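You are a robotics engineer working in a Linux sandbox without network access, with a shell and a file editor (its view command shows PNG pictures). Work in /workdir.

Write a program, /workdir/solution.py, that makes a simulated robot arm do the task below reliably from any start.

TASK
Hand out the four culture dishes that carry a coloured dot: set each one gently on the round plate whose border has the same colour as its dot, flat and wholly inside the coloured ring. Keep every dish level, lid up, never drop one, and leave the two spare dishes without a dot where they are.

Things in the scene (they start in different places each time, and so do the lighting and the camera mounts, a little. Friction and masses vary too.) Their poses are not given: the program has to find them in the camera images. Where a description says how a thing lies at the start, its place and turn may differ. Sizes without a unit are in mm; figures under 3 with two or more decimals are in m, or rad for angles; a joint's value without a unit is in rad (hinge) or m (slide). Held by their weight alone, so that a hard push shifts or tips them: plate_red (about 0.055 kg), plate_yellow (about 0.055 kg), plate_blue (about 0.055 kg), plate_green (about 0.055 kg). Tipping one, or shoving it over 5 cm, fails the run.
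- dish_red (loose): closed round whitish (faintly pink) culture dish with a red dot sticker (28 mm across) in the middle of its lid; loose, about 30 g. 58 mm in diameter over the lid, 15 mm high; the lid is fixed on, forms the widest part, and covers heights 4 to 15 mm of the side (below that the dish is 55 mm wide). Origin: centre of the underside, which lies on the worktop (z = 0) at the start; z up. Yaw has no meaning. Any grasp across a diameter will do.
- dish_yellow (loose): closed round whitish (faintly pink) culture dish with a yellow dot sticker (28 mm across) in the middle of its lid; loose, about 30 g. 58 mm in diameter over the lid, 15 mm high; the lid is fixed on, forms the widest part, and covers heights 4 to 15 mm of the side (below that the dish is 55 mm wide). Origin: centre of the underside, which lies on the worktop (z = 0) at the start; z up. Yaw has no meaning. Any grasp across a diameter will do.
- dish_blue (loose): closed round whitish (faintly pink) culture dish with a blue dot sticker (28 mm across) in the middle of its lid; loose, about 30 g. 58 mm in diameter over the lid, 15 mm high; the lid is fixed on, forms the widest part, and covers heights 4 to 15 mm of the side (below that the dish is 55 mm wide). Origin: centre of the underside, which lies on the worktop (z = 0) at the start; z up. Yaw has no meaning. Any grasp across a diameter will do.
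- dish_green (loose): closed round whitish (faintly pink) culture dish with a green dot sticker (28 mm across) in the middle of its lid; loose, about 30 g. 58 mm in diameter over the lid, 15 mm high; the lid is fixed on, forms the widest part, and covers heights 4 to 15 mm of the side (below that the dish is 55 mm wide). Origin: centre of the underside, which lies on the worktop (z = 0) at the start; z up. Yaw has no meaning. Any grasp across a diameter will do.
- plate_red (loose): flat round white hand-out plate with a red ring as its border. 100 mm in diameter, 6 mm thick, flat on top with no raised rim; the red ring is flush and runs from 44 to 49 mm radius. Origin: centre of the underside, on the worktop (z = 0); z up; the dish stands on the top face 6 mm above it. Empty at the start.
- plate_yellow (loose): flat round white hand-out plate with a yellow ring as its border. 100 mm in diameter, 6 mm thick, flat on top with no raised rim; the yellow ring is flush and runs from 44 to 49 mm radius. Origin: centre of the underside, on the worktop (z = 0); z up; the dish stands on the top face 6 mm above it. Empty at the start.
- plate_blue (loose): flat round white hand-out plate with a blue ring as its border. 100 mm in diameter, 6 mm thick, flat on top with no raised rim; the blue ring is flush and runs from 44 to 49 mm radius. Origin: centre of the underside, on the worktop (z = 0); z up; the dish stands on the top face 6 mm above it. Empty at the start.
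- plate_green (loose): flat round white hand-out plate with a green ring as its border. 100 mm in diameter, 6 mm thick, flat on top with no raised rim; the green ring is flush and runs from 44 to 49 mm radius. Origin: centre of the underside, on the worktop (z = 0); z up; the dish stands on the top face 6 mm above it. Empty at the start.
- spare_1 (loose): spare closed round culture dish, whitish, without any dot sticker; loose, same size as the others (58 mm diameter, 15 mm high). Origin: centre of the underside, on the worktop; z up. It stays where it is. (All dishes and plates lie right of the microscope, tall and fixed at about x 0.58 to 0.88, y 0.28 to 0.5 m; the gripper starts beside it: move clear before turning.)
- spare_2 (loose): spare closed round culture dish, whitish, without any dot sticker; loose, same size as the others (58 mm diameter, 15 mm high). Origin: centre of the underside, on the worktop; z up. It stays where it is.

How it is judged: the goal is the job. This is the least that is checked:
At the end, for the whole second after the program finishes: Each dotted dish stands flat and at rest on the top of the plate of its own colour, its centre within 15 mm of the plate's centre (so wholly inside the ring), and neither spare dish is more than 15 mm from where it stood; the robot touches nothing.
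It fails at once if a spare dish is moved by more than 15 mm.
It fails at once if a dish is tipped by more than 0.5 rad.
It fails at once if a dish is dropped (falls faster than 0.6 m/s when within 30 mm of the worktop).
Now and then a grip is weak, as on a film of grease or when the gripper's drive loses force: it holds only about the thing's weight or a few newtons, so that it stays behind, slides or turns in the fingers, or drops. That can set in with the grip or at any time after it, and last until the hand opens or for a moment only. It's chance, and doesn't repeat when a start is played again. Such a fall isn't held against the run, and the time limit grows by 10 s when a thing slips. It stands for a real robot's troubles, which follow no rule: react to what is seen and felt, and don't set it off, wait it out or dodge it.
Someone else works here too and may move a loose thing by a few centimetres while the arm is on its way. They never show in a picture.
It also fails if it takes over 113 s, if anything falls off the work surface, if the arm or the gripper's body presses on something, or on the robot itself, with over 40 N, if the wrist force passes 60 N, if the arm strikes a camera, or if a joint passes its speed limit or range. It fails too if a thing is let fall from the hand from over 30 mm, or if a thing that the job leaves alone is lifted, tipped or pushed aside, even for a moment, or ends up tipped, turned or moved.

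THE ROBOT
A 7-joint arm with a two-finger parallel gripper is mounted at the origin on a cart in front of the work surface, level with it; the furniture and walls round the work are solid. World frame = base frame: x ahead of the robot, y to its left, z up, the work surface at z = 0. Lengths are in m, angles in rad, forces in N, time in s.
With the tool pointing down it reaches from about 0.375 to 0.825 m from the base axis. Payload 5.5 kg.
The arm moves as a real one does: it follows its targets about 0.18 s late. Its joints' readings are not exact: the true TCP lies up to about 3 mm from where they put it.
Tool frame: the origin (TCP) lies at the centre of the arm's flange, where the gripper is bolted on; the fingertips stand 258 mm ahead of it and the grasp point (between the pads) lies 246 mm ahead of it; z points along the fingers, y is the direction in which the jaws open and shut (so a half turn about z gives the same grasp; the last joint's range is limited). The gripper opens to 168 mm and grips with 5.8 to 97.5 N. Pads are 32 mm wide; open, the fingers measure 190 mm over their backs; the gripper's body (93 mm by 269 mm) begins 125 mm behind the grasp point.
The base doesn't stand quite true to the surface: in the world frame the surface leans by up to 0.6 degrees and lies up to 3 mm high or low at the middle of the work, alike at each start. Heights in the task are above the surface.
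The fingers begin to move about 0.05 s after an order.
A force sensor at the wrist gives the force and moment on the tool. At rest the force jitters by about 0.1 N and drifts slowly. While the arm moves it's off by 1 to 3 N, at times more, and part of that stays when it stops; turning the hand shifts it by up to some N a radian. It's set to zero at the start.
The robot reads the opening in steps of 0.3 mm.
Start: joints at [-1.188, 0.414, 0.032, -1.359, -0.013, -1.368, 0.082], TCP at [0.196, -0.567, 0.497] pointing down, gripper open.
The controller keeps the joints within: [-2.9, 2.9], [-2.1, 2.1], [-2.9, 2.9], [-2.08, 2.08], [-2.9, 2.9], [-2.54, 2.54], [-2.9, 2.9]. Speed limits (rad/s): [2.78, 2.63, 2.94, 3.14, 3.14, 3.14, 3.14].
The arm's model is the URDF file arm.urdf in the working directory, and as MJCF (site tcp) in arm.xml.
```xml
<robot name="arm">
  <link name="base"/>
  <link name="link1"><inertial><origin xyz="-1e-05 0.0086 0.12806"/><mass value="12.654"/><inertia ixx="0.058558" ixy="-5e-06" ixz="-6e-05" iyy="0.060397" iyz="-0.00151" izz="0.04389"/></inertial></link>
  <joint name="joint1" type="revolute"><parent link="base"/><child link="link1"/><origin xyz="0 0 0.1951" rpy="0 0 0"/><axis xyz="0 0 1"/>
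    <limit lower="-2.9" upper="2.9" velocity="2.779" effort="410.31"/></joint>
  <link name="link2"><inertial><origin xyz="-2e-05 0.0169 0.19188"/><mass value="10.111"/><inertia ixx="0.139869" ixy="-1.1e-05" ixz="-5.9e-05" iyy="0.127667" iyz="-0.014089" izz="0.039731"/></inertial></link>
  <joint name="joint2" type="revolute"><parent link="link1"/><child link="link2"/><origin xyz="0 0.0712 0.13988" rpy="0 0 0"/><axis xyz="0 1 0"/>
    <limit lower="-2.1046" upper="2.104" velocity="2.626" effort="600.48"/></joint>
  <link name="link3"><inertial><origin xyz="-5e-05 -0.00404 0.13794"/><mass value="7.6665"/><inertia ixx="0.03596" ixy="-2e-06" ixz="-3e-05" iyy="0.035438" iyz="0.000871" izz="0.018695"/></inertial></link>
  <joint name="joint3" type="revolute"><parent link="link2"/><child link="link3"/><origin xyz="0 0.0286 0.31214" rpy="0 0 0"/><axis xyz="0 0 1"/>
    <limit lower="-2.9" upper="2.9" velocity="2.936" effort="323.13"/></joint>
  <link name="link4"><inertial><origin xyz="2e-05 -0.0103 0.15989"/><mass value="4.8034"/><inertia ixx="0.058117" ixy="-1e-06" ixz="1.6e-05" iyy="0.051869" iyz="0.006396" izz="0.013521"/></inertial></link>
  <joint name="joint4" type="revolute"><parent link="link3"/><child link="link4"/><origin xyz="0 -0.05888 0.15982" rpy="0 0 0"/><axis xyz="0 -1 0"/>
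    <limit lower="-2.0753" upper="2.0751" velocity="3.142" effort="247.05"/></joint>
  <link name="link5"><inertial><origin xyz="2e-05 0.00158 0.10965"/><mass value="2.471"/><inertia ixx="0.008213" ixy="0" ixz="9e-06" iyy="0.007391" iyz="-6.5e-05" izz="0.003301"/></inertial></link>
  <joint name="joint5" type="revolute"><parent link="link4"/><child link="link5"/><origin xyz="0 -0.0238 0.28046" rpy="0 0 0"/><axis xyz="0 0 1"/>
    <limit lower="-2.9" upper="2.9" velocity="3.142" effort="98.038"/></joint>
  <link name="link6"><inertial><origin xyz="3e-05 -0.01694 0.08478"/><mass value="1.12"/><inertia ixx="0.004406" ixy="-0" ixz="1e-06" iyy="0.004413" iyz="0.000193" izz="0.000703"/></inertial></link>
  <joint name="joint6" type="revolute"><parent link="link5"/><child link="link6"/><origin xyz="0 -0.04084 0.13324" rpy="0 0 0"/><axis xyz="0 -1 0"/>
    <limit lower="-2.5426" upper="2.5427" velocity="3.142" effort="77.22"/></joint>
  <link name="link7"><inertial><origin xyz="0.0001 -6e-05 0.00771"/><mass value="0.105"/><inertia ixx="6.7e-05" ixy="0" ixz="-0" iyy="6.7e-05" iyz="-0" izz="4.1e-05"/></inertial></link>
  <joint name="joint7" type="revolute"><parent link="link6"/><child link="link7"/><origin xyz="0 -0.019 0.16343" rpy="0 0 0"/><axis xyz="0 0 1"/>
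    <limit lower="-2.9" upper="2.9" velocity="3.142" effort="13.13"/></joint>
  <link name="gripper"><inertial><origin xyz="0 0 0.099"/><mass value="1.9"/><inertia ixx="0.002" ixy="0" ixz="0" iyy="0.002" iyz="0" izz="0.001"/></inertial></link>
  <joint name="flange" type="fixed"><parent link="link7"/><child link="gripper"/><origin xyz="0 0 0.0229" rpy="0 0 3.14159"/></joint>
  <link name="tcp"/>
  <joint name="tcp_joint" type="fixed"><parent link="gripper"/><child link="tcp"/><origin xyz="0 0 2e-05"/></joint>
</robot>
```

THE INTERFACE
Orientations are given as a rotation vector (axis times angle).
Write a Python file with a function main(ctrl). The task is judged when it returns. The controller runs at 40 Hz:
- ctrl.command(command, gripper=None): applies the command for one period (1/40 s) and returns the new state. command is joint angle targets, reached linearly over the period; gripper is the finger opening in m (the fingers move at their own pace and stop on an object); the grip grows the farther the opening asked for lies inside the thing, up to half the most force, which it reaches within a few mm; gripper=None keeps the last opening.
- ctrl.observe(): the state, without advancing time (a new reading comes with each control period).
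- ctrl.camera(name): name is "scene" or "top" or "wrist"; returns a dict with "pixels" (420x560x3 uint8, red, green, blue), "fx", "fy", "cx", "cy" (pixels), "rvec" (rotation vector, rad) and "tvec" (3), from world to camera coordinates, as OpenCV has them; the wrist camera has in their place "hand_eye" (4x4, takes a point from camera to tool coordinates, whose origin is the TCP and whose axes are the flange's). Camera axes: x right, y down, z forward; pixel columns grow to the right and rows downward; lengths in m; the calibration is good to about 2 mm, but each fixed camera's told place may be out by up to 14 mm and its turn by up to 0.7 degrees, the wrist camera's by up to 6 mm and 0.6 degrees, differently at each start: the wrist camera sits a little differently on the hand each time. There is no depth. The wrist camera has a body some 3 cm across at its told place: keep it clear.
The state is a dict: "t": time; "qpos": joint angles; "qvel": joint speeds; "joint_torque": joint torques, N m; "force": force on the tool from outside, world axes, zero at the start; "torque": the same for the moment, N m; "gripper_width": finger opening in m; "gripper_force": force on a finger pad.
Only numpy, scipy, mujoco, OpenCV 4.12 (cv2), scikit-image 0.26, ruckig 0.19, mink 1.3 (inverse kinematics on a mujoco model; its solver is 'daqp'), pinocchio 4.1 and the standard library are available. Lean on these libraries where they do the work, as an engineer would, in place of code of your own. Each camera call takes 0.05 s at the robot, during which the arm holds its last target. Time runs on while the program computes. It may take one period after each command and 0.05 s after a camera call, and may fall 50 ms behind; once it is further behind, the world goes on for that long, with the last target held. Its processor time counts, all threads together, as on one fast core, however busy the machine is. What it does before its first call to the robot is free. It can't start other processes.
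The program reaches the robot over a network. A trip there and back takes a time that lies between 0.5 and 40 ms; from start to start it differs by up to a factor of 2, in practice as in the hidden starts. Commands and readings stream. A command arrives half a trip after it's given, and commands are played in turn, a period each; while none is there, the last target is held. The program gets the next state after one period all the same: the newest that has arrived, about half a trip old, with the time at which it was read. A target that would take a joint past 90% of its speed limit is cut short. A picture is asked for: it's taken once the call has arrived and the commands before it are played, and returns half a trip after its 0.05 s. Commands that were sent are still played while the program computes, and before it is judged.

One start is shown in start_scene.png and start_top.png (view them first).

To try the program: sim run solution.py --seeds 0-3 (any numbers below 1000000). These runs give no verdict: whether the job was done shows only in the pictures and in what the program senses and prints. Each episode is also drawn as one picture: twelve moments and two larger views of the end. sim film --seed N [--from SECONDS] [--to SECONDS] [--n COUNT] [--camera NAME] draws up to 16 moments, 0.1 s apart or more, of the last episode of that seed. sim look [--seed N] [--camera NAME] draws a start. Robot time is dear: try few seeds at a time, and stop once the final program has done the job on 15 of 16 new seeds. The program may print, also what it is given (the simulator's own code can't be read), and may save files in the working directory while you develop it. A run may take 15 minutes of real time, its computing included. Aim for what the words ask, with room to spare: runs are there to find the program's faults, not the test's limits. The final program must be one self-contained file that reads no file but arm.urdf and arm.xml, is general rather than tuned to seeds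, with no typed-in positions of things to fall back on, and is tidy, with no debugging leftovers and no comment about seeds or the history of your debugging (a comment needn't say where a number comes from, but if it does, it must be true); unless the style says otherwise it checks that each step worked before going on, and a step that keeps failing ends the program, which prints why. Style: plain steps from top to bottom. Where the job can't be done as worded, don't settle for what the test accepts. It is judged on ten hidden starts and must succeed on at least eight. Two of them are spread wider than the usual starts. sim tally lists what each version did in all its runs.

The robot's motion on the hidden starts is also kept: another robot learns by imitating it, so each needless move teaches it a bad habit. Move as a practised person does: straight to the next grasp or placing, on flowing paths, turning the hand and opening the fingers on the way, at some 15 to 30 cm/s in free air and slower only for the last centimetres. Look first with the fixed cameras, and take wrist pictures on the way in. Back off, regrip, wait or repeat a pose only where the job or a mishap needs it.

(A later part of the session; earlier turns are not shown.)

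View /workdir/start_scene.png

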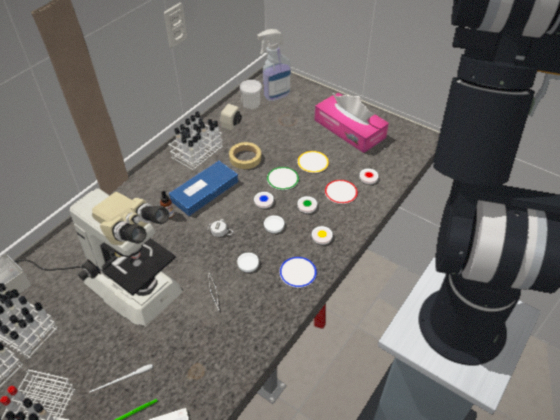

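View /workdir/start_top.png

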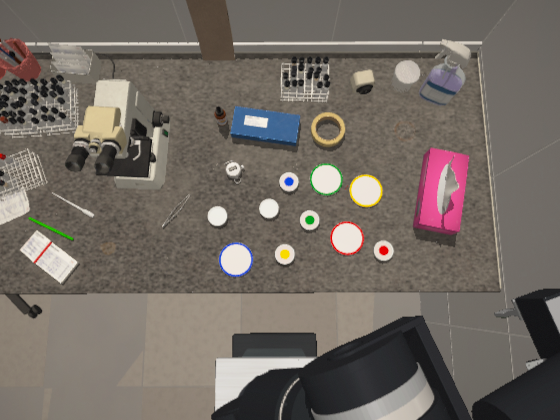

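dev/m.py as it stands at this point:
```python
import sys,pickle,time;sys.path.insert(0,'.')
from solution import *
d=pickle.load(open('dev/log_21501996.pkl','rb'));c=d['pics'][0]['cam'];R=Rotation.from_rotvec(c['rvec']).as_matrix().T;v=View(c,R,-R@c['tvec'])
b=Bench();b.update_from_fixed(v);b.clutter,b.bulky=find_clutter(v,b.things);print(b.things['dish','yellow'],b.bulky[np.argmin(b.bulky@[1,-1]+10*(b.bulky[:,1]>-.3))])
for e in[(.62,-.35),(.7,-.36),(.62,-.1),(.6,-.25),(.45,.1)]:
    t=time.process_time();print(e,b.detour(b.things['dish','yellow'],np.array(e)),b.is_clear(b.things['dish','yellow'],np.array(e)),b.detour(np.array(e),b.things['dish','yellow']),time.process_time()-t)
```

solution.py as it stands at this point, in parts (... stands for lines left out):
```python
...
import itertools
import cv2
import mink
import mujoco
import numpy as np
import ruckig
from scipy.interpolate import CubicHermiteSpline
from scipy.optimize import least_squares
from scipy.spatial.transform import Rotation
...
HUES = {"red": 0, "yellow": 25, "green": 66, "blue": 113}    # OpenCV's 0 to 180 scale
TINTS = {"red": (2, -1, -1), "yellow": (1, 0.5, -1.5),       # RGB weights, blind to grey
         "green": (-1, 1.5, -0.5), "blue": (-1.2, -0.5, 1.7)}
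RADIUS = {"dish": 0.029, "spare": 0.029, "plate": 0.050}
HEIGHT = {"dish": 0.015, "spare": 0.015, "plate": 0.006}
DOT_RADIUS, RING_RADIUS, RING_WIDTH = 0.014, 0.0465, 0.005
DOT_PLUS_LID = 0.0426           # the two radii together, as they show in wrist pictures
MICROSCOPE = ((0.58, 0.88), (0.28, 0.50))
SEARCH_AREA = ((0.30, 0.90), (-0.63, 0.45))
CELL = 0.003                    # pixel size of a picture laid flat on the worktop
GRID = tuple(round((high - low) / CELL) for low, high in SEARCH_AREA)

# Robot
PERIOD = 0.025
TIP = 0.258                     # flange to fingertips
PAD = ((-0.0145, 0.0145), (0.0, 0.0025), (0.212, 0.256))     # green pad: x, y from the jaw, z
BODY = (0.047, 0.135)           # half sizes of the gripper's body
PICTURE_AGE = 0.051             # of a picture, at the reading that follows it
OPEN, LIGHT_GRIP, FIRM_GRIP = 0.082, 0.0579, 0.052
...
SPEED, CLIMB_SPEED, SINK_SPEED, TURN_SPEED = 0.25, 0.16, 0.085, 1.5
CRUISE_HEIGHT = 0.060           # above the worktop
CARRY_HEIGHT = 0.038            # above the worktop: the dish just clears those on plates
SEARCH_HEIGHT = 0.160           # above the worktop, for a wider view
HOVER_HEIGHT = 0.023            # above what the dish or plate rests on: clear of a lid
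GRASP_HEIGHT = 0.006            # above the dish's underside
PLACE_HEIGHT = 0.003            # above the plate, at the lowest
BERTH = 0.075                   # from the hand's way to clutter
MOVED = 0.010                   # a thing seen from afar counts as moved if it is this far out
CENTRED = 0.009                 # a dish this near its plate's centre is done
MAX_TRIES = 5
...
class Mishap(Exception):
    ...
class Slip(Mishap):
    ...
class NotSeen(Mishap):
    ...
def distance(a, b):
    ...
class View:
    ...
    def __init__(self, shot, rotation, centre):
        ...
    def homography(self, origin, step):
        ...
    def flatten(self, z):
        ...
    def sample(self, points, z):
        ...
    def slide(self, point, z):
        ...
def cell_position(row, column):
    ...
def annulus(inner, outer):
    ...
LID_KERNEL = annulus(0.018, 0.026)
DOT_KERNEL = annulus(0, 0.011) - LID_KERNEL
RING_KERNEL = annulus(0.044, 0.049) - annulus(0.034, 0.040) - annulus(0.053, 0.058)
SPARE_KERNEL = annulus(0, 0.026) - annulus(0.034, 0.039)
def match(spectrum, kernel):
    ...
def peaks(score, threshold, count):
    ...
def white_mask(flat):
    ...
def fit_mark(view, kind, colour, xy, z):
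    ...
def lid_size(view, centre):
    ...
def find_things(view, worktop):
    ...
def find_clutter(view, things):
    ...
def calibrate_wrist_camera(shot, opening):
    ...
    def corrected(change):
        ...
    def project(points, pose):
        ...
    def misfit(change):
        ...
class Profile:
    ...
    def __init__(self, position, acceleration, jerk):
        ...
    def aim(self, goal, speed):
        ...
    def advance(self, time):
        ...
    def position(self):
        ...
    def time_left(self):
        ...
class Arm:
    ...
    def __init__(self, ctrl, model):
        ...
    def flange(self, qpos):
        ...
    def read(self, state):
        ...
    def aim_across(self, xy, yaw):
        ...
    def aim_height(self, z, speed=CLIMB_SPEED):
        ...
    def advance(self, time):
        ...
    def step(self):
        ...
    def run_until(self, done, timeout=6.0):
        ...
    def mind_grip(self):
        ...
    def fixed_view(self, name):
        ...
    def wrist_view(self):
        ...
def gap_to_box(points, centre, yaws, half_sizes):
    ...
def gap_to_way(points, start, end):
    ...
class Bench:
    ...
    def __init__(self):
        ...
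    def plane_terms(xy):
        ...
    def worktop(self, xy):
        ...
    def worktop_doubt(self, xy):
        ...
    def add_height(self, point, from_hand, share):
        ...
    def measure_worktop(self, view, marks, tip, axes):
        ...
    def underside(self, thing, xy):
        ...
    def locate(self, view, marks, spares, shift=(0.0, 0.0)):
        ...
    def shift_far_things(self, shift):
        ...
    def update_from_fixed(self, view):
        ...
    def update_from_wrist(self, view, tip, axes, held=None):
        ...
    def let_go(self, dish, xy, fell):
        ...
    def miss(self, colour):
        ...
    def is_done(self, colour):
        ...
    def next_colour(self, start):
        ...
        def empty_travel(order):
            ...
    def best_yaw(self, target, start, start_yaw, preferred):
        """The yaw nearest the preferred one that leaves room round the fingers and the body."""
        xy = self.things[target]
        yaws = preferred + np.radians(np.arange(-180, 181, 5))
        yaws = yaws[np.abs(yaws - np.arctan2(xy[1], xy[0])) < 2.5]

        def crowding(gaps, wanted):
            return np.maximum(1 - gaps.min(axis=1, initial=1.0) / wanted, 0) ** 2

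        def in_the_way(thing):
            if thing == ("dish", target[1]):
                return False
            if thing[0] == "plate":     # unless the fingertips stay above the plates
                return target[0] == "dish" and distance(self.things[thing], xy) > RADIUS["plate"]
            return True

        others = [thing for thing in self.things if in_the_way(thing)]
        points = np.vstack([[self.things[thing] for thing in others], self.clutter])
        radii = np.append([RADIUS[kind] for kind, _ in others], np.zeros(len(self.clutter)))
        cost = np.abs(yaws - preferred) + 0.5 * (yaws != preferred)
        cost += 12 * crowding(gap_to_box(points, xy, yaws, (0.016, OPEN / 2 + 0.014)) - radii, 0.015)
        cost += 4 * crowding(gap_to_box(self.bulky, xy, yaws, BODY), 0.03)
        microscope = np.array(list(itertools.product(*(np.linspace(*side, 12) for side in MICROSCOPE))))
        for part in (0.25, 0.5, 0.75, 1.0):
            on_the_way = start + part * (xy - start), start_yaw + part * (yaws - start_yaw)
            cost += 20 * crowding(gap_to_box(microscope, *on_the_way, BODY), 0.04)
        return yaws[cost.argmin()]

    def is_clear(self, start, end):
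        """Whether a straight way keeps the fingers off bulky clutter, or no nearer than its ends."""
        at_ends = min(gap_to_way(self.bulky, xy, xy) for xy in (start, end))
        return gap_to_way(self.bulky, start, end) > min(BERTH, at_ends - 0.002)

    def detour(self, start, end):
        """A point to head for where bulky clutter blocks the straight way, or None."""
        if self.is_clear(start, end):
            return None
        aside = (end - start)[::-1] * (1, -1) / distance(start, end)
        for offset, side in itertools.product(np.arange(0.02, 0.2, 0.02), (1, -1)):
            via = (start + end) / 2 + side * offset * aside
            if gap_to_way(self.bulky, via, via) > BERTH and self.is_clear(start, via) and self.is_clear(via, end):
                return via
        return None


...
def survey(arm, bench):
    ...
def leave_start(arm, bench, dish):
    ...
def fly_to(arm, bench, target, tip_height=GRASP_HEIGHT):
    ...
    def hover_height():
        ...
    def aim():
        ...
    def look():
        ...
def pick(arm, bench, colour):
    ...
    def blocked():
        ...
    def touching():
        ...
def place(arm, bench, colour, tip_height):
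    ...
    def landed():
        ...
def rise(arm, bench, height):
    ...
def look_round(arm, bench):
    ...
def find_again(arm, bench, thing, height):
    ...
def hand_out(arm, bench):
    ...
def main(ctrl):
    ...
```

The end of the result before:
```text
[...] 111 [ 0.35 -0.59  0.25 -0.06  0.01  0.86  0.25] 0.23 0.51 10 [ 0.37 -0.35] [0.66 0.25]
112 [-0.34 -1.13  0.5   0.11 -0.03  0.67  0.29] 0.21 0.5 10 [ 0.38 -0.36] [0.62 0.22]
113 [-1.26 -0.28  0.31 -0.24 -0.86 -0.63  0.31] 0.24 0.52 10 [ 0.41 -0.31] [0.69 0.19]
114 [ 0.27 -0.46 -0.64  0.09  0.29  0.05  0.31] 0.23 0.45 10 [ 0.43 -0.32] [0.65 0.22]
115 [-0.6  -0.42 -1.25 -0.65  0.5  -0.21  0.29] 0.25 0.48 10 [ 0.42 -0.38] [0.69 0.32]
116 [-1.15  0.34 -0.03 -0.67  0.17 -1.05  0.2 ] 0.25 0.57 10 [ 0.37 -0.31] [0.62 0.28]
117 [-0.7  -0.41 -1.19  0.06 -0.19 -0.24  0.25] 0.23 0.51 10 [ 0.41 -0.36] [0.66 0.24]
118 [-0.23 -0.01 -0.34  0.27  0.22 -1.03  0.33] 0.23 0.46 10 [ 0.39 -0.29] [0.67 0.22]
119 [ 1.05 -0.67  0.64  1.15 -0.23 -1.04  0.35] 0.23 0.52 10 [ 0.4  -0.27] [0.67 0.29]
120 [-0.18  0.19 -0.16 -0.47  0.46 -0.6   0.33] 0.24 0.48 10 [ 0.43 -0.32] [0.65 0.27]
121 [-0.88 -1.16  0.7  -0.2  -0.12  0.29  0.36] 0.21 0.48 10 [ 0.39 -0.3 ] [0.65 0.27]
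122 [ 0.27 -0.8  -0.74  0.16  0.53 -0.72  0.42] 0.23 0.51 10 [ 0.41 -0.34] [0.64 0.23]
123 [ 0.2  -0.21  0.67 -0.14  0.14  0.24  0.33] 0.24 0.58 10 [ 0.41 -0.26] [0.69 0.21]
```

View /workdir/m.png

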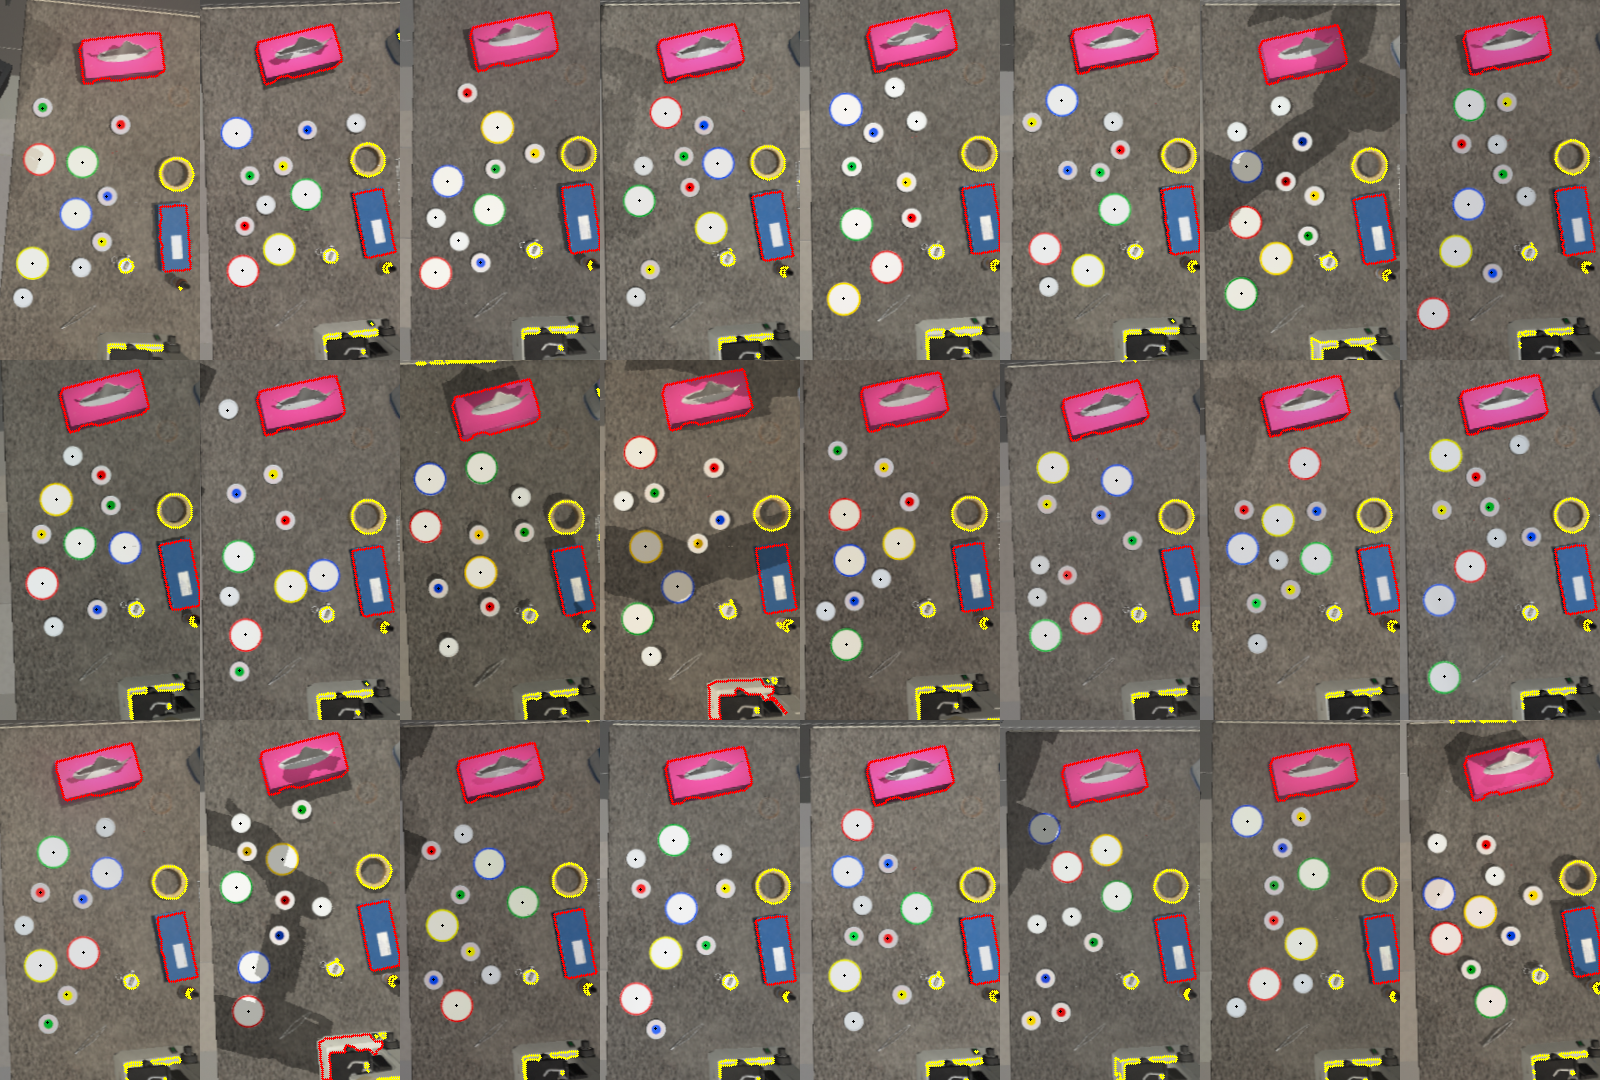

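```bash
cd /workdir; python - <<'E'
s=open('solution.py').read()
def rep(a,b):
    global s
    assert s.count(a)==1,a
    s=s.replace(a,b)
def between(a,b,new):
    global s
    i=s.index(a);j=s.index(b,i);s=s[:i]+new+s[j:]
rep("MICROSCOPE = ((0.58, 0.88), (0.28, 0.50))\n","MICROSCOPE = np.mgrid[0.58:0.88:12j, 0.28:0.50:12j].reshape(2, -1).T     # points over its fixed place\n")
rep("        microscope = np.array(list(itertools.product(*(np.linspace(*side, 12) for side in MICROSCOPE))))\n","")
rep("gap_to_box(microscope,","gap_to_box(MICROSCOPE,")
between("    def is_clear(","    def detour",'''    def room(self, start, end):
        """Room between a straight way and bulky things; the microscope is tall enough to meet the body."""
        return min(gap_to_way(self.bulky, start, end), gap_to_way(MICROSCOPE, start, end) - 0.06)

    def is_clear(self, start, end):
        """Whether a straight way gives bulky things a berth, or comes no nearer than its ends."""
        return self.room(start, end) > min(BERTH, self.room(start, start) - 0.002, self.room(end, end) - 0.002)

''')
rep("gap_to_way(self.bulky, via, via) > BERTH","self.room(via, via) > BERTH")
rep("where bulky clutter blocks","where something bulky blocks")
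open('solution.py','w').write(s)
E
cat >> dev/m.py <<'E'
for a,e in[((.45,.3),(.68,.15)),((.42,.32),(.6,.2)),((.55,.2),(.7,.17)),((.5,.2),(.68,.0)),((.6,.19),(.41,.15))]: print(a,e,b.is_clear(np.array(a),np.array(e)),b.detour(np.array(a),np.array(e)))
E
sed -i 's#dev/log_21501996#dev/old/log_21501996#' dev/m.py; python dev/m.py; sed -n '1,/the steps/p' solution.py; awk 'length>115' solution.py
```

```bash
cd /workdir; sim run solution.py --seeds 107,109,115,117
```

```text
[ 0.43905688 -0.4443577 ] [ 0.525 -0.429]
(0.62, -0.35) [ 0.4832901  -0.30851084] False [ 0.4832901  -0.30851084] 0.004736501000000004
(0.7, -0.36) [ 0.51415945 -0.23090633] False [ 0.51415945 -0.23090633] 0.008282991000000184
(0.62, -0.1) [ 0.4941191  -0.25357298] False [ 0.4941191  -0.25357298] 0.003968546999999933
(0.6, -0.25) [ 0.47331592 -0.30891133] False [ 0.47331592 -0.30891133] 0.003577927999999897
(0.45, 0.1) None True None 0.0006156950000000272
(0.45, 0.3) (0.68, 0.15) False [0.4666718  0.07423009]
(0.42, 0.32) (0.6, 0.2) False [0.46562398 0.19343598]
(0.55, 0.2) (0.7, 0.17) True None
(0.5, 0.2) (0.68, 0.0) True None
(0.6, 0.19) (0.41, 0.15) True None
"""Set each dotted culture dish on the plate with the ring of the same colour.

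The fixed cameras give the layout. The wrist camera, calibrated against the
finger pads, corrects it on the way to each grasp and placing, and measures the
worktop's height from the size of rings and lids. Dishes are held lightly, so
that they yield in the fingers when they meet the plate.

Units are m, rad, N and s. The hand's position is that of its fingertips, and
its yaw is the heading of the tool's x axis.
"""
import itertools

import cv2
import mink
import mujoco
import numpy as np
import ruckig
from scipy.interpolate import CubicHermiteSpline
from scipy.optimize import least_squares
from scipy.spatial.transform import Rotation

# Things
HUES = {"red": 0, "yellow": 25, "green": 66, "blue": 113}    # OpenCV's 0 to 180 scale
TINTS = {"red": (2, -1, -1), "yellow": (1, 0.5, -1.5),       # RGB weights, blind to grey
         "green": (-1, 1.5, -0.5), "blue": (-1.2, -0.5, 1.7)}
RADIUS = {"dish": 0.029, "spare": 0.029, "plate": 0.050}
HEIGHT = {"dish": 0.015, "spare": 0.015, "plate": 0.006}
DOT_RADIUS, RING_RADIUS, RING_WIDTH = 0.014, 0.0465, 0.005
DOT_PLUS_LID = 0.0426           # the two radii together, as they show in wrist pictures
MICROSCOPE = np.mgrid[0.58:0.88:12j, 0.28:0.50:12j].reshape(2, -1).T     # points over its fixed place
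SEARCH_AREA = ((0.30, 0.90), (-0.63, 0.45))
CELL = 0.003                    # pixel size of a picture laid flat on the worktop
GRID = tuple(round((high - low) / CELL) for low, high in SEARCH_AREA)

# Robot
PERIOD = 0.025
TIP = 0.258                     # flange to fingertips
PAD = ((-0.0145, 0.0145), (0.0, 0.0025), (0.212, 0.256))     # green pad: x, y from the jaw, z
BODY = (0.047, 0.135)           # half sizes of the gripper's body
PICTURE_AGE = 0.051             # of a picture, at the reading that follows it
OPEN, LIGHT_GRIP, FIRM_GRIP = 0.082, 0.0579, 0.052

# Motion; heights are those of the fingertips
SPEED, CLIMB_SPEED, SINK_SPEED, TURN_SPEED = 0.25, 0.16, 0.085, 1.5
CRUISE_HEIGHT = 0.060           # above the worktop
CARRY_HEIGHT = 0.038            # above the worktop: the dish just clears those on plates
SEARCH_HEIGHT = 0.160           # above the worktop, for a wider view
HOVER_HEIGHT = 0.023            # above what the dish or plate rests on: clear of a lid
GRASP_HEIGHT = 0.006            # above the dish's underside
PLACE_HEIGHT = 0.003            # above the plate, at the lowest
BERTH = 0.075                   # from the hand's way to clutter
MOVED = 0.010                   # a thing seen from afar counts as moved if it is this far out
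CENTRED = 0.009                 # a dish this near its plate's centre is done
MAX_TRIES = 5

cv2.setNumThreads(1)


class Mishap(Exception):
    """A step did not work; it may be tried again."""


class Slip(Mishap):
    """The dish is no longer between the fingers."""


class NotSeen(Mishap):
    """A thing is not where it was thought to be."""


def distance(a, b):
    return float(np.linalg.norm(np.subtract(a, b)))


# ---------------------------------------------------------------- pictures

class View:
    """A picture and the pose of the camera that took it."""

    def __init__(self, shot, rotation, centre):
        self.pixels, self.rotation, self.centre = shot["pixels"], rotation, centre
        self.lens = np.array([[shot["fx"], 0, shot["cx"]], [0, shot["fy"], shot["cy"]], [0, 0, 1]])

    def homography(self, origin, step):
        """From a level grid with this origin and step to pixels."""
        axes = np.column_stack([(step, 0, 0), (0, step, 0), origin - self.centre])
        return self.lens @ self.rotation.T @ axes

    def flatten(self, z):
        """The search area at height z, with columns along x and rows along y."""
        corner = np.append(cell_position(0, 0), z)
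        return cv2.warpPerspective(self.pixels, self.homography(corner, CELL), GRID,
                                   flags=cv2.INTER_LINEAR | cv2.WARP_INVERSE_MAP)

    def sample(self, points, z):
        """Colours at a 2-D array of xy points at height z."""
        uv = cv2.perspectiveTransform(points, self.homography(np.array([0, 0, z]), 1.0))
        return cv2.remap(self.pixels, uv.astype(np.float32), None, cv2.INTER_LINEAR)

    def slide(self, point, z):
        """The xy at which the line of sight through a point reaches height z."""
        ray = point - self.centre
        return (self.centre + ray * (z - self.centre[2]) / ray[2])[:2]


def cell_position(row, column):
    return np.stack([SEARCH_AREA[0][0] + column * CELL, SEARCH_AREA[1][0] + row * CELL], axis=-1)


def annulus(inner, outer):
    """The spectrum of a kernel that averages a flattened picture over an annulus."""
    x, y = (np.fft.fftfreq(size) * size * CELL for size in GRID)
    radius = np.hypot(x, y[:, None])
    inside = (radius >= inner) & (radius <= outer)
    return cv2.dft((inside / inside.sum()).astype(np.float32))


LID_KERNEL = annulus(0.018, 0.026)
DOT_KERNEL = annulus(0, 0.011) - LID_KERNEL
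RING_KERNEL = annulus(0.044, 0.049) - annulus(0.034, 0.040) - annulus(0.053, 0.058)
SPARE_KERNEL = annulus(0, 0.026) - annulus(0.034, 0.039)


def match(spectrum, kernel):
    """How well a flattened picture, given by its spectrum, matches a kernel at each place."""
    return cv2.idft(cv2.mulSpectrums(spectrum, kernel, 0), flags=cv2.DFT_SCALE | cv2.DFT_REAL_OUTPUT)


def peaks(score, threshold, count):
    """Positions of the best separate matches."""
    for _ in range(count):
        _, best, _, (column, row) = cv2.minMaxLoc(score)
        if best < threshold:
            return
        yield cell_position(row, column)
        cv2.circle(score, (column, row), round(0.04 / CELL), 0, -1)


def white_mask(flat):
    """Pixels nearer to the white of the dishes than to the worktop's grey."""
    grey = np.minimum(np.minimum(flat[..., 0], flat[..., 1]), flat[..., 2])
    seen = grey[::3, ::3][grey[::3, ::3] > 25]
    if seen.size == 0:
        return np.zeros(grey.shape, bool)
    worktop, white = np.percentile(seen, (45, 99.3))
    return grey > max((worktop + white) / 2, 1.3 * worktop)


def fit_mark(view, kind, colour, xy, z):
    """Fit a circle to a dish's dot or a plate's ring near xy, taken to lie at height z.

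    Returns its centre, its size relative to the true one and the share of it
    in sight, or None if there is no such mark.
    """
    nominal = DOT_RADIUS if kind == "dish" else RING_RADIUS
    step = 0.0004
    radii = nominal + np.arange(-0.009, 0.0091, step)
    angles = np.linspace(0, 2 * np.pi, 72, endpoint=False)
    spokes = np.column_stack([np.cos(angles), np.sin(angles)])
    blur = distance(view.centre, (*xy, z)) / view.lens[0, 0]
    radius = nominal
    for _ in range(3):
        colours = view.sample(xy + spokes[:, None] * radii[:, None], z).astype(np.float32)
        tint = colours @ np.float32(TINTS[colour])
        # A dot is dark in its weakest channel, whether or not a shadow crosses it.
        signal = -colours.min(axis=2) if kind == "dish" else tint
        signal = signal - signal[:, -4:].mean(axis=1, keepdims=True)
        coloured = np.clip((signal / np.maximum(signal.max(axis=1, keepdims=True), 1) - 0.2) / 0.6, 0, 1)
        width = coloured.sum(axis=1) * step
        if kind == "dish":
            edge, good = radii[0] - step / 2 + width, coloured[:, 0] > 0.5
        else:
            edge = coloured @ radii * step / np.maximum(width, step)
            good = np.abs(width - RING_WIDTH) < 0.001 + blur
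        good &= tint.max(axis=1) - tint[:, -4:].mean(axis=1) > 45
        if good.mean() < 0.25:
            return None
        points = (xy + spokes * edge[:, None])[good]
        free = float(good.mean() > 0.4)     # a short arc can't tell the radius
        for scale in (0.004, 0.001, 0.0005):
            reach = np.linalg.norm(points - xy, axis=1)
            error = reach - radius
            slopes = np.column_stack([(points - xy) / reach[:, None], np.full(len(reach), free)])
            weight = 1 / np.sqrt(1 + (error / scale) ** 2)
            change = np.linalg.lstsq(slopes * weight[:, None], error * weight, rcond=None)[0]
            xy, radius = xy + change[:2], radius + change[2]
    share = np.sum(np.abs(np.linalg.norm(points - xy, axis=1) - radius) < 0.0004 + blur / 2) / len(spokes)
    least_share, size_error = (0.6, 0.3) if kind == "dish" else (0.25, 0.08)
    if share < least_share or abs(radius / nominal - 1) > size_error:
        return None
    return np.append(xy, z), radius / nominal, share


def lid_size(view, centre):
    """A lid's size relative to the true one, or None if its edges are not clear on both sides.

    It is measured across the line of sight, where the dish's wall does not show.
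    Blur shrinks the dot as much as it swells the lid, so their radii are added.
    """
    towards = view.centre - centre
    fan = np.radians(np.arange(80, 120))
    angles = np.arctan2(towards[1], towards[0]) + np.concatenate([fan, -fan])
    spokes = np.column_stack([np.cos(angles), np.sin(angles)])
    step, total = 0.0001, 0.0
    for radius in (DOT_RADIUS, RADIUS["dish"]):
        radii = radius + np.arange(-0.004, 0.004, step)
        colours = view.sample(centre[:2] + spokes[:, None] * radii[:, None], centre[2])
        light = (colours.min(axis=2) / 255) ** 2.2
        inner, outer = light[:, :10].mean(axis=1, keepdims=True), light[:, -10:].mean(axis=1, keepdims=True)
        inside = np.clip(((light - outer) / (inner - outer + 1e-9) - 0.3) / 0.4, 0, 1)
        sides = np.median((radii[0] + (inside.sum(axis=1) - 0.5) * step).reshape(2, -1), axis=1)
        if np.mean(np.abs(inner - outer) > 0.08) < 0.8 or np.ptp(sides) > 0.0008:
            return None
        total += sides.mean()
    return total / DOT_PLUS_LID


def find_things(view, worktop):
    """The dots and rings in a view, by (kind, colour), and the spare dishes."""
    z = worktop + 0.011
    flat = view.flatten(z)
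    hue, saturation, value = cv2.split(cv2.cvtColor(flat, cv2.COLOR_RGB2HSV))
    vivid = np.clip((saturation.astype(np.float32) - 60) / 70, 0, 1) * (value > 35)
    white = cv2.dft(white_mask(flat).astype(np.float32))
    on_lid = match(white, LID_KERNEL) > 0.5
    marks = {}
    for colour, centre_hue in HUES.items():
        like = np.abs((np.arange(256) - centre_hue + 90) % 180 - 90) <= 13
        coloured = cv2.dft(vivid * like[hue])
        for kind, score, threshold in (("plate", match(coloured, RING_KERNEL), 0.15),
                                       ("dish", match(coloured, DOT_KERNEL) * on_lid, 0.55)):
            top = worktop + HEIGHT[kind]
            for xy in peaks(score, threshold, 3):
                fit = fit_mark(view, kind, colour, view.slide(np.append(xy, z), top), top)
                if fit:
                    marks[kind, colour] = fit
                    break
    return marks, [np.append(xy, z) for xy in peaks(match(white, SPARE_KERNEL), 0.85, 2)]


def find_clutter(view, things):
    """Outline points of whatever else stands on the worktop: all of it, and the bulky part."""
    flat = view.flatten(0.0)
    _, saturation, value = cv2.split(cv2.cvtColor(cv2.blur(flat, (3, 3)), cv2.COLOR_RGB2HSV))
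    bright = value > 1.45 * np.median(value)
    mask = (white_mask(flat) | bright | ((saturation > 110) & (value > 50))).astype(np.uint8)
    for (kind, _), xy in things.items():
        centre = np.round((xy - cell_position(0, 0)) / CELL).astype(int)
        cv2.circle(mask, centre.tolist(), round((RADIUS[kind] + 0.012) / CELL), 0, -1)
    front = min(xy[0] for xy in things.values()) - 0.03     # nearer than this, the floor shows
    mask[:, :max(0, round((front - SEARCH_AREA[0][0]) / CELL))] = 0
    mask = cv2.morphologyEx(mask, cv2.MORPH_OPEN, np.ones((2, 2), np.uint8))
    outlines, _ = cv2.findContours(mask, cv2.RETR_EXTERNAL, cv2.CHAIN_APPROX_NONE)
    everything, bulky = [np.empty((0, 2))], [np.empty((0, 2))]
    for outline in outlines:
        everything.append(cell_position(outline[::2, 0, 1], outline[::2, 0, 0]))
        if cv2.contourArea(cv2.convexHull(outline)) * CELL ** 2 > 0.1 ** 2:
            bulky.append(everything[-1])
    return np.vstack(everything), np.vstack(bulky)


def calibrate_wrist_camera(shot, opening):
    """Correct the told hand-eye pose so that the pads' outlines match the picture."""
    told = np.array(shot["hand_eye"])
    pads = [np.array([(x, side * (opening / 2 + y), z) for x, y, z in itertools.product(*PAD)])
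            for side in (-1, 1)]

    def corrected(change):
        pose = told.copy()
        pose[:3, 3] += change[:3] * 0.004
        pose[:3, :3] = told[:3, :3] @ Rotation.from_rotvec(change[3:6] * 0.008).as_matrix()
        return pose

    def project(points, pose):
        local = (points - pose[:3, 3]) @ pose[:3, :3]
        return local[:, :2] / local[:, 2:] * (shot["fx"], shot["fy"]) + (shot["cx"], shot["cy"])

    red, green, blue = cv2.split(cv2.GaussianBlur(shot["pixels"].astype(np.float32), (0, 0), 0.8))
    greenness = np.clip(1000 * (green - (red + blue) / 2) / (green + 10) + 50, 0, 255).astype(np.uint8)
    outlines = []
    for pad in pads:
        corners = project(pad, told)
        (left, top), (right, bottom) = corners.min(axis=0).astype(int) - 18, corners.max(axis=0).astype(int) + 18
        _, mask = cv2.threshold(greenness[top:bottom, left:right], 0, 1, cv2.THRESH_OTSU)
        contours, _ = cv2.findContours(cv2.medianBlur(mask, 3), cv2.RETR_EXTERNAL, cv2.CHAIN_APPROX_NONE)
        if not contours:
            raise Mishap("the wrist camera does not show both finger pads")
        outlines.append(max(contours, key=cv2.contourArea)[:, 0] + (left, top))

    def misfit(change):
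        """Six changes to the pose and one to the outlines' width, each held near zero."""
        pose, errors = corrected(change), [change]
        for pad, outline in zip(pads, outlines):
            corners = project(pad, pose)
            hull = corners[cv2.convexHull(corners.astype(np.float32), returnPoints=False)[:, 0]]
            normals = (np.roll(hull, -1, axis=0) - hull)[:, ::-1] * (1, -1)
            normals /= np.linalg.norm(normals, axis=1, keepdims=True)
            errors.append((outline @ normals.T - np.sum(hull * normals, axis=1)).max(axis=1) + change[6])
        return np.concatenate(errors)

    rough = least_squares(misfit, np.zeros(7), ftol=1e-2)
< truncated lines 313-361 >
...sk.set_target(np.array(self.state["qpos"]))
        self.limits = [mink.ConfigurationLimit(model, min_distance_from_limits=0.03)]
        yaw = np.arctan2(self.axes[1, 0], self.axes[0, 0])
        self.across = Profile([*self.tip[:2], yaw], [0.7, 0.7, 4.0], [4.0, 4.0, 25.0])
        self.upright = Profile([self.tip[2]], [0.7], [6.0])
        self.opening = self.state["gripper_width"]
        self.picture_time = 0.075
        self.hand_eye = None
        self.holding = False
        self.last_felt = None       # where the hand was when it last felt the dish

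    def flange(self, qpos):
        self.data.qpos[:] = qpos
        mujoco.mj_kinematics(self.model, self.data)
        site = self.data.site("tcp")
        return site.xpos.copy(), site.xmat.reshape(3, 3).copy()

    def read(self, state):
        self.state = state
        origin, self.axes = self.flange(state["qpos"])
        self.tip = origin + TIP * self.axes[:, 2]

    def aim_across(self, xy, yaw):
        way = np.abs(xy - self.across.position[:2]) + 1e-9
        speed = SPEED * way.max() / np.linalg.norm(way)
        self.across.aim([*xy, yaw], [speed, speed, TURN_SPEED])

    def aim_height(self, z, speed=CLIMB_SPEED):
        self.upright.aim([z], [speed])

    def advance(self, time):
        self.across.advance(time)
        self.upright.advance(time)

    def step(self):
        """Play one period of the motion."""
        self.advance(PERIOD)
        x, y, yaw = self.across.position
        down = mink.SO3.from_z_radians(yaw) @ mink.SO3.from_x_radians(np.pi)
        place = np.array([x, y, self.upright.position[0] + TIP])
        self.hand_task.set_target(mink.SE3.from_rotation_and_translation(down, place))
        for _ in range(2):
            velocity = mink.solve_ik(self.joints, [self.hand_task, self.elbow_task], PERIOD, "daqp",
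                                     damping=1e-4, limits=self.limits)
            self.joints.integrate_inplace(velocity, PERIOD)
        self.read(self.ctrl.command(self.joints.q, self.opening))
        if self.holding:
            self.mind_grip()

    def run_until(self, done, timeout=6.0):
        """Keep moving until done() is true; False if the time ran out first."""
        deadline = self.state["t"] + timeout
        while not done():
            if self.state["t"] > deadline:
                return False
            self.step()
        return True

    def mind_grip(self):
        """Keep the grip light, but squeeze if it goes slack; if the jaws then meet nothing, it's gone."""
        if self.state["gripper_width"] < 2 * RADIUS["dish"] - 0.003:
            self.holding = False
            raise Slip("the fingers have lost it")
        force = self.state["gripper_force"]
        if force < 1.5:
            self.opening = FIRM_GRIP
            return
        self.last_felt = self.tip[:2]
        if force < 5.0:
            self.opening = max(self.opening - 0.00004, FIRM_GRIP)
        elif force > 25.0:
            self.opening = LIGHT_GRIP

    def fixed_view(self, name):
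        shot = self.ctrl.camera(name)
        self.read(self.ctrl.observe())
        rotation = Rotation.from_rotvec(np.ravel(shot["rvec"])).as_matrix().T
        return View(shot, rotation, -rotation @ np.ravel(shot["tvec"]))

    def wrist_view(self):
        """A wrist picture on the move, and the flange's pose at that moment.

        The target that is held during the picture lies midway along the stretch
        that is skipped, so that the arm keeps its pace.
        """
        self.advance(self.picture_time / 2)
        self.step()
        before = self.state
        shot = self.ctrl.camera("wrist")
        self.read(self.ctrl.observe())
        after = self.state
        self.advance(self.picture_time / 2)
        self.picture_time = min(after["t"] - before["t"], 0.1)
        path = CubicHermiteSpline([before["t"], after["t"]], [before["qpos"], after["qpos"]],
                                  [before["qvel"], after["qvel"]])
        origin, axes = self.flange(path(after["t"] - PICTURE_AGE))
        view = View(shot, axes @ self.hand_eye[:3, :3], origin + axes @ self.hand_eye[:3, 3])
        return view, origin + TIP * axes[:, 2], axes


# ---------------------------------------------------------------- the bench

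def gap_to_box(points, centre, yaws, half_sizes):
    """Distance from points to a rectangle at each yaw, negative inside: (yaws, points)."""
    dx, dy = (points - centre).T
    cos, sin = np.cos(yaws)[:, None], np.sin(yaws)[:, None]
    x = np.abs(cos * dx + sin * dy) - half_sizes[0]
    y = np.abs(cos * dy - sin * dx) - half_sizes[1]
    return np.hypot(np.maximum(x, 0), np.maximum(y, 0)) + np.minimum(np.maximum(x, y), 0)


def gap_to_way(points, start, end):
    """Least distance from points to the straight way from start to end."""
    way = end - start
    heading = np.arctan2(way[1:], way[:1])
    return gap_to_box(points, (start + end) / 2, heading, (np.hypot(*way) / 2, 0)).min(initial=1.0)


class Bench:
    """Where things are, and how high the worktop lies."""

    def __init__(self):
        self.things = {}                # (kind, colour or number): xy
        self.seen_close = {}            # things the wrist camera has measured: the fixed cameras' error
        self.correction = np.zeros(2)   # applied so far to what only the fixed cameras have seen
        self.guessed = set()            # dishes not seen since they left the hand
        self.fallen = set()             # dishes that may lie on top of another dish
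        self.clutter = self.bulky = np.empty((0, 2))
        # Linear least squares for the worktop's height and two slopes, along
        # with the wrist camera's two tilts and its error of scale.
        self.information = np.diag(1 / np.array([0.005, 0.01, 0.01, 0.005, 0.005, 0.01]) ** 2)
        self.evidence = np.zeros(6)
        self.plane = np.zeros(3)

    @staticmethod
    def plane_terms(xy):
        return np.array([1.0, *(xy - np.mean(SEARCH_AREA, axis=1))])

    def worktop(self, xy):
        return float(self.plane @ self.plane_terms(xy))

    def worktop_doubt(self, xy):
        """Standard deviation of the worktop's height at xy."""
        terms = np.append(self.plane_terms(xy), np.zeros(3))
        return np.sqrt(terms @ np.linalg.solve(self.information, terms))

    def add_height(self, point, from_hand, share):
        """Take in a worktop point, seen at an offset from the hand through a share of a circle."""
        terms = np.concatenate([self.plane_terms(point[:2]), from_hand])
        weight = (share / (0.0005 + 0.006 * np.linalg.norm(from_hand))) ** 2
        self.information += weight * np.outer(terms, terms)
        self.evidence += weight * terms * point[2]
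        self.plane = np.linalg.solve(self.information, self.evidence)[:3]

    def measure_worktop(self, view, marks, tip, axes):
        """Tell the worktop's height from the size of rings and of a lid below the hand."""
        for thing, (point, size, share) in marks.items():
            xy = point[:2]
            if thing[0] == "dish":
                flat_on_worktop = self.underside(thing, xy) == self.worktop(xy)
                size = lid_size(view, point) if flat_on_worktop and distance(xy, tip[:2]) < 0.06 else None
            if size and share > (0.8 if thing[0] == "dish" else 0.42):
                centre = view.centre + (point - view.centre) / size
                ground = centre - (0, 0, HEIGHT[thing[0]])
                if abs(ground[2] - self.worktop(xy)) < 0.003 + 3 * self.worktop_doubt(xy):
                    self.add_height(ground, (centre - tip) @ axes, share)

    def underside(self, thing, xy):
        """Height of a thing's underside at xy; a dish may lie or lean on something."""
        rest = 0.0
        if thing[0] == "dish":
            for other, place in self.things.items():
                if other == thing or (other[0] != "plate" and thing not in self.fallen):
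                    continue
                overhang = distance(xy, place) - RADIUS[other[0]]
                if overhang < RADIUS["dish"] - 0.004:
                    lean = RADIUS["dish"] / (RADIUS["dish"] + max(overhang, 0))
                    base = self.underside(other, place) - self.worktop(place) if other not in self.fallen else 0
                    rest = max(rest, (base + HEIGHT[other[0]]) * lean)
        return self.worktop(xy) + rest

    def locate(self, view, marks, spares, shift=(0.0, 0.0)):
        """Positions of the things found in a view."""
        points = {thing: fit[0] for thing, fit in marks.items()}
        known = {thing: xy for thing, xy in self.things.items() if thing[0] == "spare"}
        for number, point in enumerate(spares):
            nearest = min(known, key=lambda thing: distance(known[thing], point[:2]), default=None)
            if not self.things:
                points["spare", number] = point
            elif nearest and distance(known[nearest], point[:2]) < 0.07:
                points[nearest] = point
        found = {}
        for thing, point in points.items():
            xy = point[:2] + shift
            for _ in range(2):
                z = point[2] if thing[0] == "spare" else self.underside(thing, xy) + HEIGHT[thing[0]]
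                xy = view.slide(point, z) + shift
            found[thing] = xy
        return found

    def shift_far_things(self, shift):
        """Move everything that only the fixed cameras have seen."""
        for thing in self.things.keys() - self.seen_close.keys():
            self.things[thing] = self.things[thing] + shift
        self.clutter, self.bulky = self.clutter + shift, self.bulky + shift
        self.correction = self.correction + shift

    def update_from_fixed(self, view):
        """Take in new and moved things from a fixed camera; returns the shift that aligns it."""
        marks, spares = find_things(view, self.plane[0])
        offsets = [self.things[thing] - xy for thing, xy in self.locate(view, marks, spares).items()
                   if thing in self.things and thing not in self.guessed]
        if self.things and len(offsets) < 3:
            return np.zeros(2)
        shift = np.median(offsets, axis=0) if offsets else np.zeros(2)
        for thing, xy in self.locate(view, marks, spares, shift).items():
            if thing not in self.things or distance(xy, self.things[thing]) > MOVED:
                self.things[thing] = xy
            self.guessed.discard(thing)
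        return shift

    def update_from_wrist(self, view, tip, axes, held=None):
        """Take in a wrist picture; returns the things seen."""
        marks, spares = find_things(view, self.worktop(tip[:2]))
        marks.pop(held, None)
        self.measure_worktop(view, marks, tip, axes)
        found = self.locate(view, marks, spares)
        for thing, xy in found.items():
            change = xy - self.things[thing]
            if thing not in self.seen_close or distance(xy, tip[:2]) < 0.12 or np.hypot(*change) > MOVED:
                self.things[thing] = xy
            self.seen_close.setdefault(thing, change + self.correction)
            self.guessed.discard(thing)
        if self.seen_close:
            self.shift_far_things(np.median(list(self.seen_close.values()), axis=0) - self.correction)
        return found

    def let_go(self, dish, xy, fell):
        """Note that a dish has left the hand at about xy."""
        self.things[dish] = xy
        self.guessed.add(dish)
        self.fallen = self.fallen | {dish} if fell else self.fallen - {dish}

    def miss(self, colour):
        return distance(self.things["dish", colour], self.things["plate", colour])

    def is_done(self, colour):
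        return ("dish", colour) not in self.guessed and self.miss(colour) <= CENTRED

    def next_colour(self, start):
        """The first dish of the shortest round through those left to do, or None."""
        left = [colour for colour in HUES if not self.is_done(colour)]

        def empty_travel(order):
            stops = [start] + [self.things["plate", colour] for colour in order]
            return sum(distance(stop, self.things["dish", colour]) for stop, colour in zip(stops, order))

        fallen = [colour for colour in left if ("dish", colour) in self.fallen]
        return min(itertools.permutations(fallen or left), key=empty_travel)[0] if left else None

    def best_yaw(self, target, start, start_yaw, preferred):
        """The yaw nearest the preferred one that leaves room round the fingers and the body."""
        xy = self.things[target]
        yaws = preferred + np.radians(np.arange(-180, 181, 5))
        yaws = yaws[np.abs(yaws - np.arctan2(xy[1], xy[0])) < 2.5]

        def crowding(gaps, wanted):
            return np.maximum(1 - gaps.min(axis=1, initial=1.0) / wanted, 0) ** 2

        def in_the_way(thing):
            if thing == ("dish", target[1]):
                return False
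            if thing[0] == "plate":     # unless the fingertips stay above the plates
                return target[0] == "dish" and distance(self.things[thing], xy) > RADIUS["plate"]
            return True

        others = [thing for thing in self.things if in_the_way(thing)]
        points = np.vstack([[self.things[thing] for thing in others], self.clutter])
        radii = np.append([RADIUS[kind] for kind, _ in others], np.zeros(len(self.clutter)))
        cost = np.abs(yaws - preferred) + 0.5 * (yaws != preferred)
        cost += 12 * crowding(gap_to_box(points, xy, yaws, (0.016, OPEN / 2 + 0.014)) - radii, 0.015)
        cost += 4 * crowding(gap_to_box(self.bulky, xy, yaws, BODY), 0.03)
        for part in (0.25, 0.5, 0.75, 1.0):
            on_the_way = start + part * (xy - start), start_yaw + part * (yaws - start_yaw)
            cost += 20 * crowding(gap_to_box(MICROSCOPE, *on_the_way, BODY), 0.04)
        return yaws[cost.argmin()]

    def room(self, start, end):
        """Room between a straight way and bulky things; the microscope is tall enough to meet the body."""
        return min(gap_to_way(self.bulky, start, end), gap_to_way(MICROSCOPE, start, end) - 0.06)

    def is_clear(self, start, end):
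        """Whether a straight way gives bulky things a berth, or comes no nearer than its ends."""
        return self.room(start, end) > min(BERTH, self.room(start, start) - 0.002, self.room(end, end) - 0.002)

    def detour(self, start, end):
        """A point to head for where something bulky blocks the straight way, or None."""
        if self.is_clear(start, end):
            return None
        aside = (end - start)[::-1] * (1, -1) / distance(start, end)
        for offset, side in itertools.product(np.arange(0.02, 0.2, 0.02), (1, -1)):
            via = (start + end) / 2 + side * offset * aside
            if self.room(via, via) > BERTH and self.is_clear(start, via) and self.is_clear(via, end):
                return via
        return None


# ---------------------------------------------------------------- the steps
```

```text
seed 107: ran (25.57 s)
  peaks (forces smoothed over 0.04 s; joint_speed as a share of its limit): {'wrist_N': 13.57, 'joint_speed': 0.22}
  printed:
    8.3 s: yellow dish set down, 1.2 mm from its plate's centre
    12.9 s: blue dish set down, 1.1 mm from its plate's centre
    17.6 s: green dish set down, 1.2 mm from its plate's centre
    23.4 s: red dish set down, 0.9 mm from its plate's centre
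    Done: red 0.9 mm, yellow 1.1 mm, green 1.1 mm, blue 1.2 mm from the plate's centre
seed 109: ran (25.77 s)
  peaks (forces smoothed over 0.04 s; joint_speed as a share of its limit): {'wrist_N': 14.48, 'joint_speed': 0.48}
  printed:
    6.6 s: yellow dish set down, 1.1 mm from its plate's centre
    12.0 s: red dish set down, 1.9 mm from its plate's centre
    18.3 s: green dish set down, 1.7 mm from its plate's centre
    23.6 s: blue dish set down, 0.8 mm from its plate's centre
    Done: red 2.0 mm, yellow 3.0 mm, green 1.7 mm, blue 0.8 mm from the plate's centre
seed 115: ran (25.45 s)
  peaks (forces smoothed over 0.04 s; joint_speed as a share of its limit): {'wrist_N': 15.07, 'joint_speed': 0.44}
  printed:
    5.9 s: yellow dish set down, 0.5 mm from its plate's centre
    10.6 s: red dish set down, 1.7 mm from its plate's centre
    16.0 s: blue dish set down, 1.8 mm from its plate's centre
    23.3 s: green dish set down, 1.1 mm from its plate's centre
    Done: red 1.7 mm, yellow 0.5 mm, green 1.1 mm, blue 1.8 mm from the plate's centre
seed 117: ran (24.24 s)
  peaks (forces smoothed over 0.04 s; joint_speed as a share of its limit): {'wrist_N': 14.71, 'joint_speed': 0.25}; upsets: ['dish_red was moved 29 mm at 3.2 s']
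  printed:
    7.8 s: green dish set down, 1.3 mm from its plate's centre
    11.9 s: yellow dish set down, 1.0 mm from its plate's centre
    17.5 s: red dish set down, 1.5 mm from its plate's centre
    22.1 s: blue dish set down, 1.0 mm from its plate's centre
    Done: red 1.5 mm, yellow 1.0 mm, green 1.4 mm, blue 1.0 mm from the plate's centre
seed 107 drawn, picture: /workdir/pics/film_23_107.png
seed 109 drawn, picture: /workdir/pics/film_23_109.png
seed 115 drawn, picture: /workdir/pics/film_23_115.png
seed 117 drawn, picture: /workdir/pics/film_23_117.png
4 run
```

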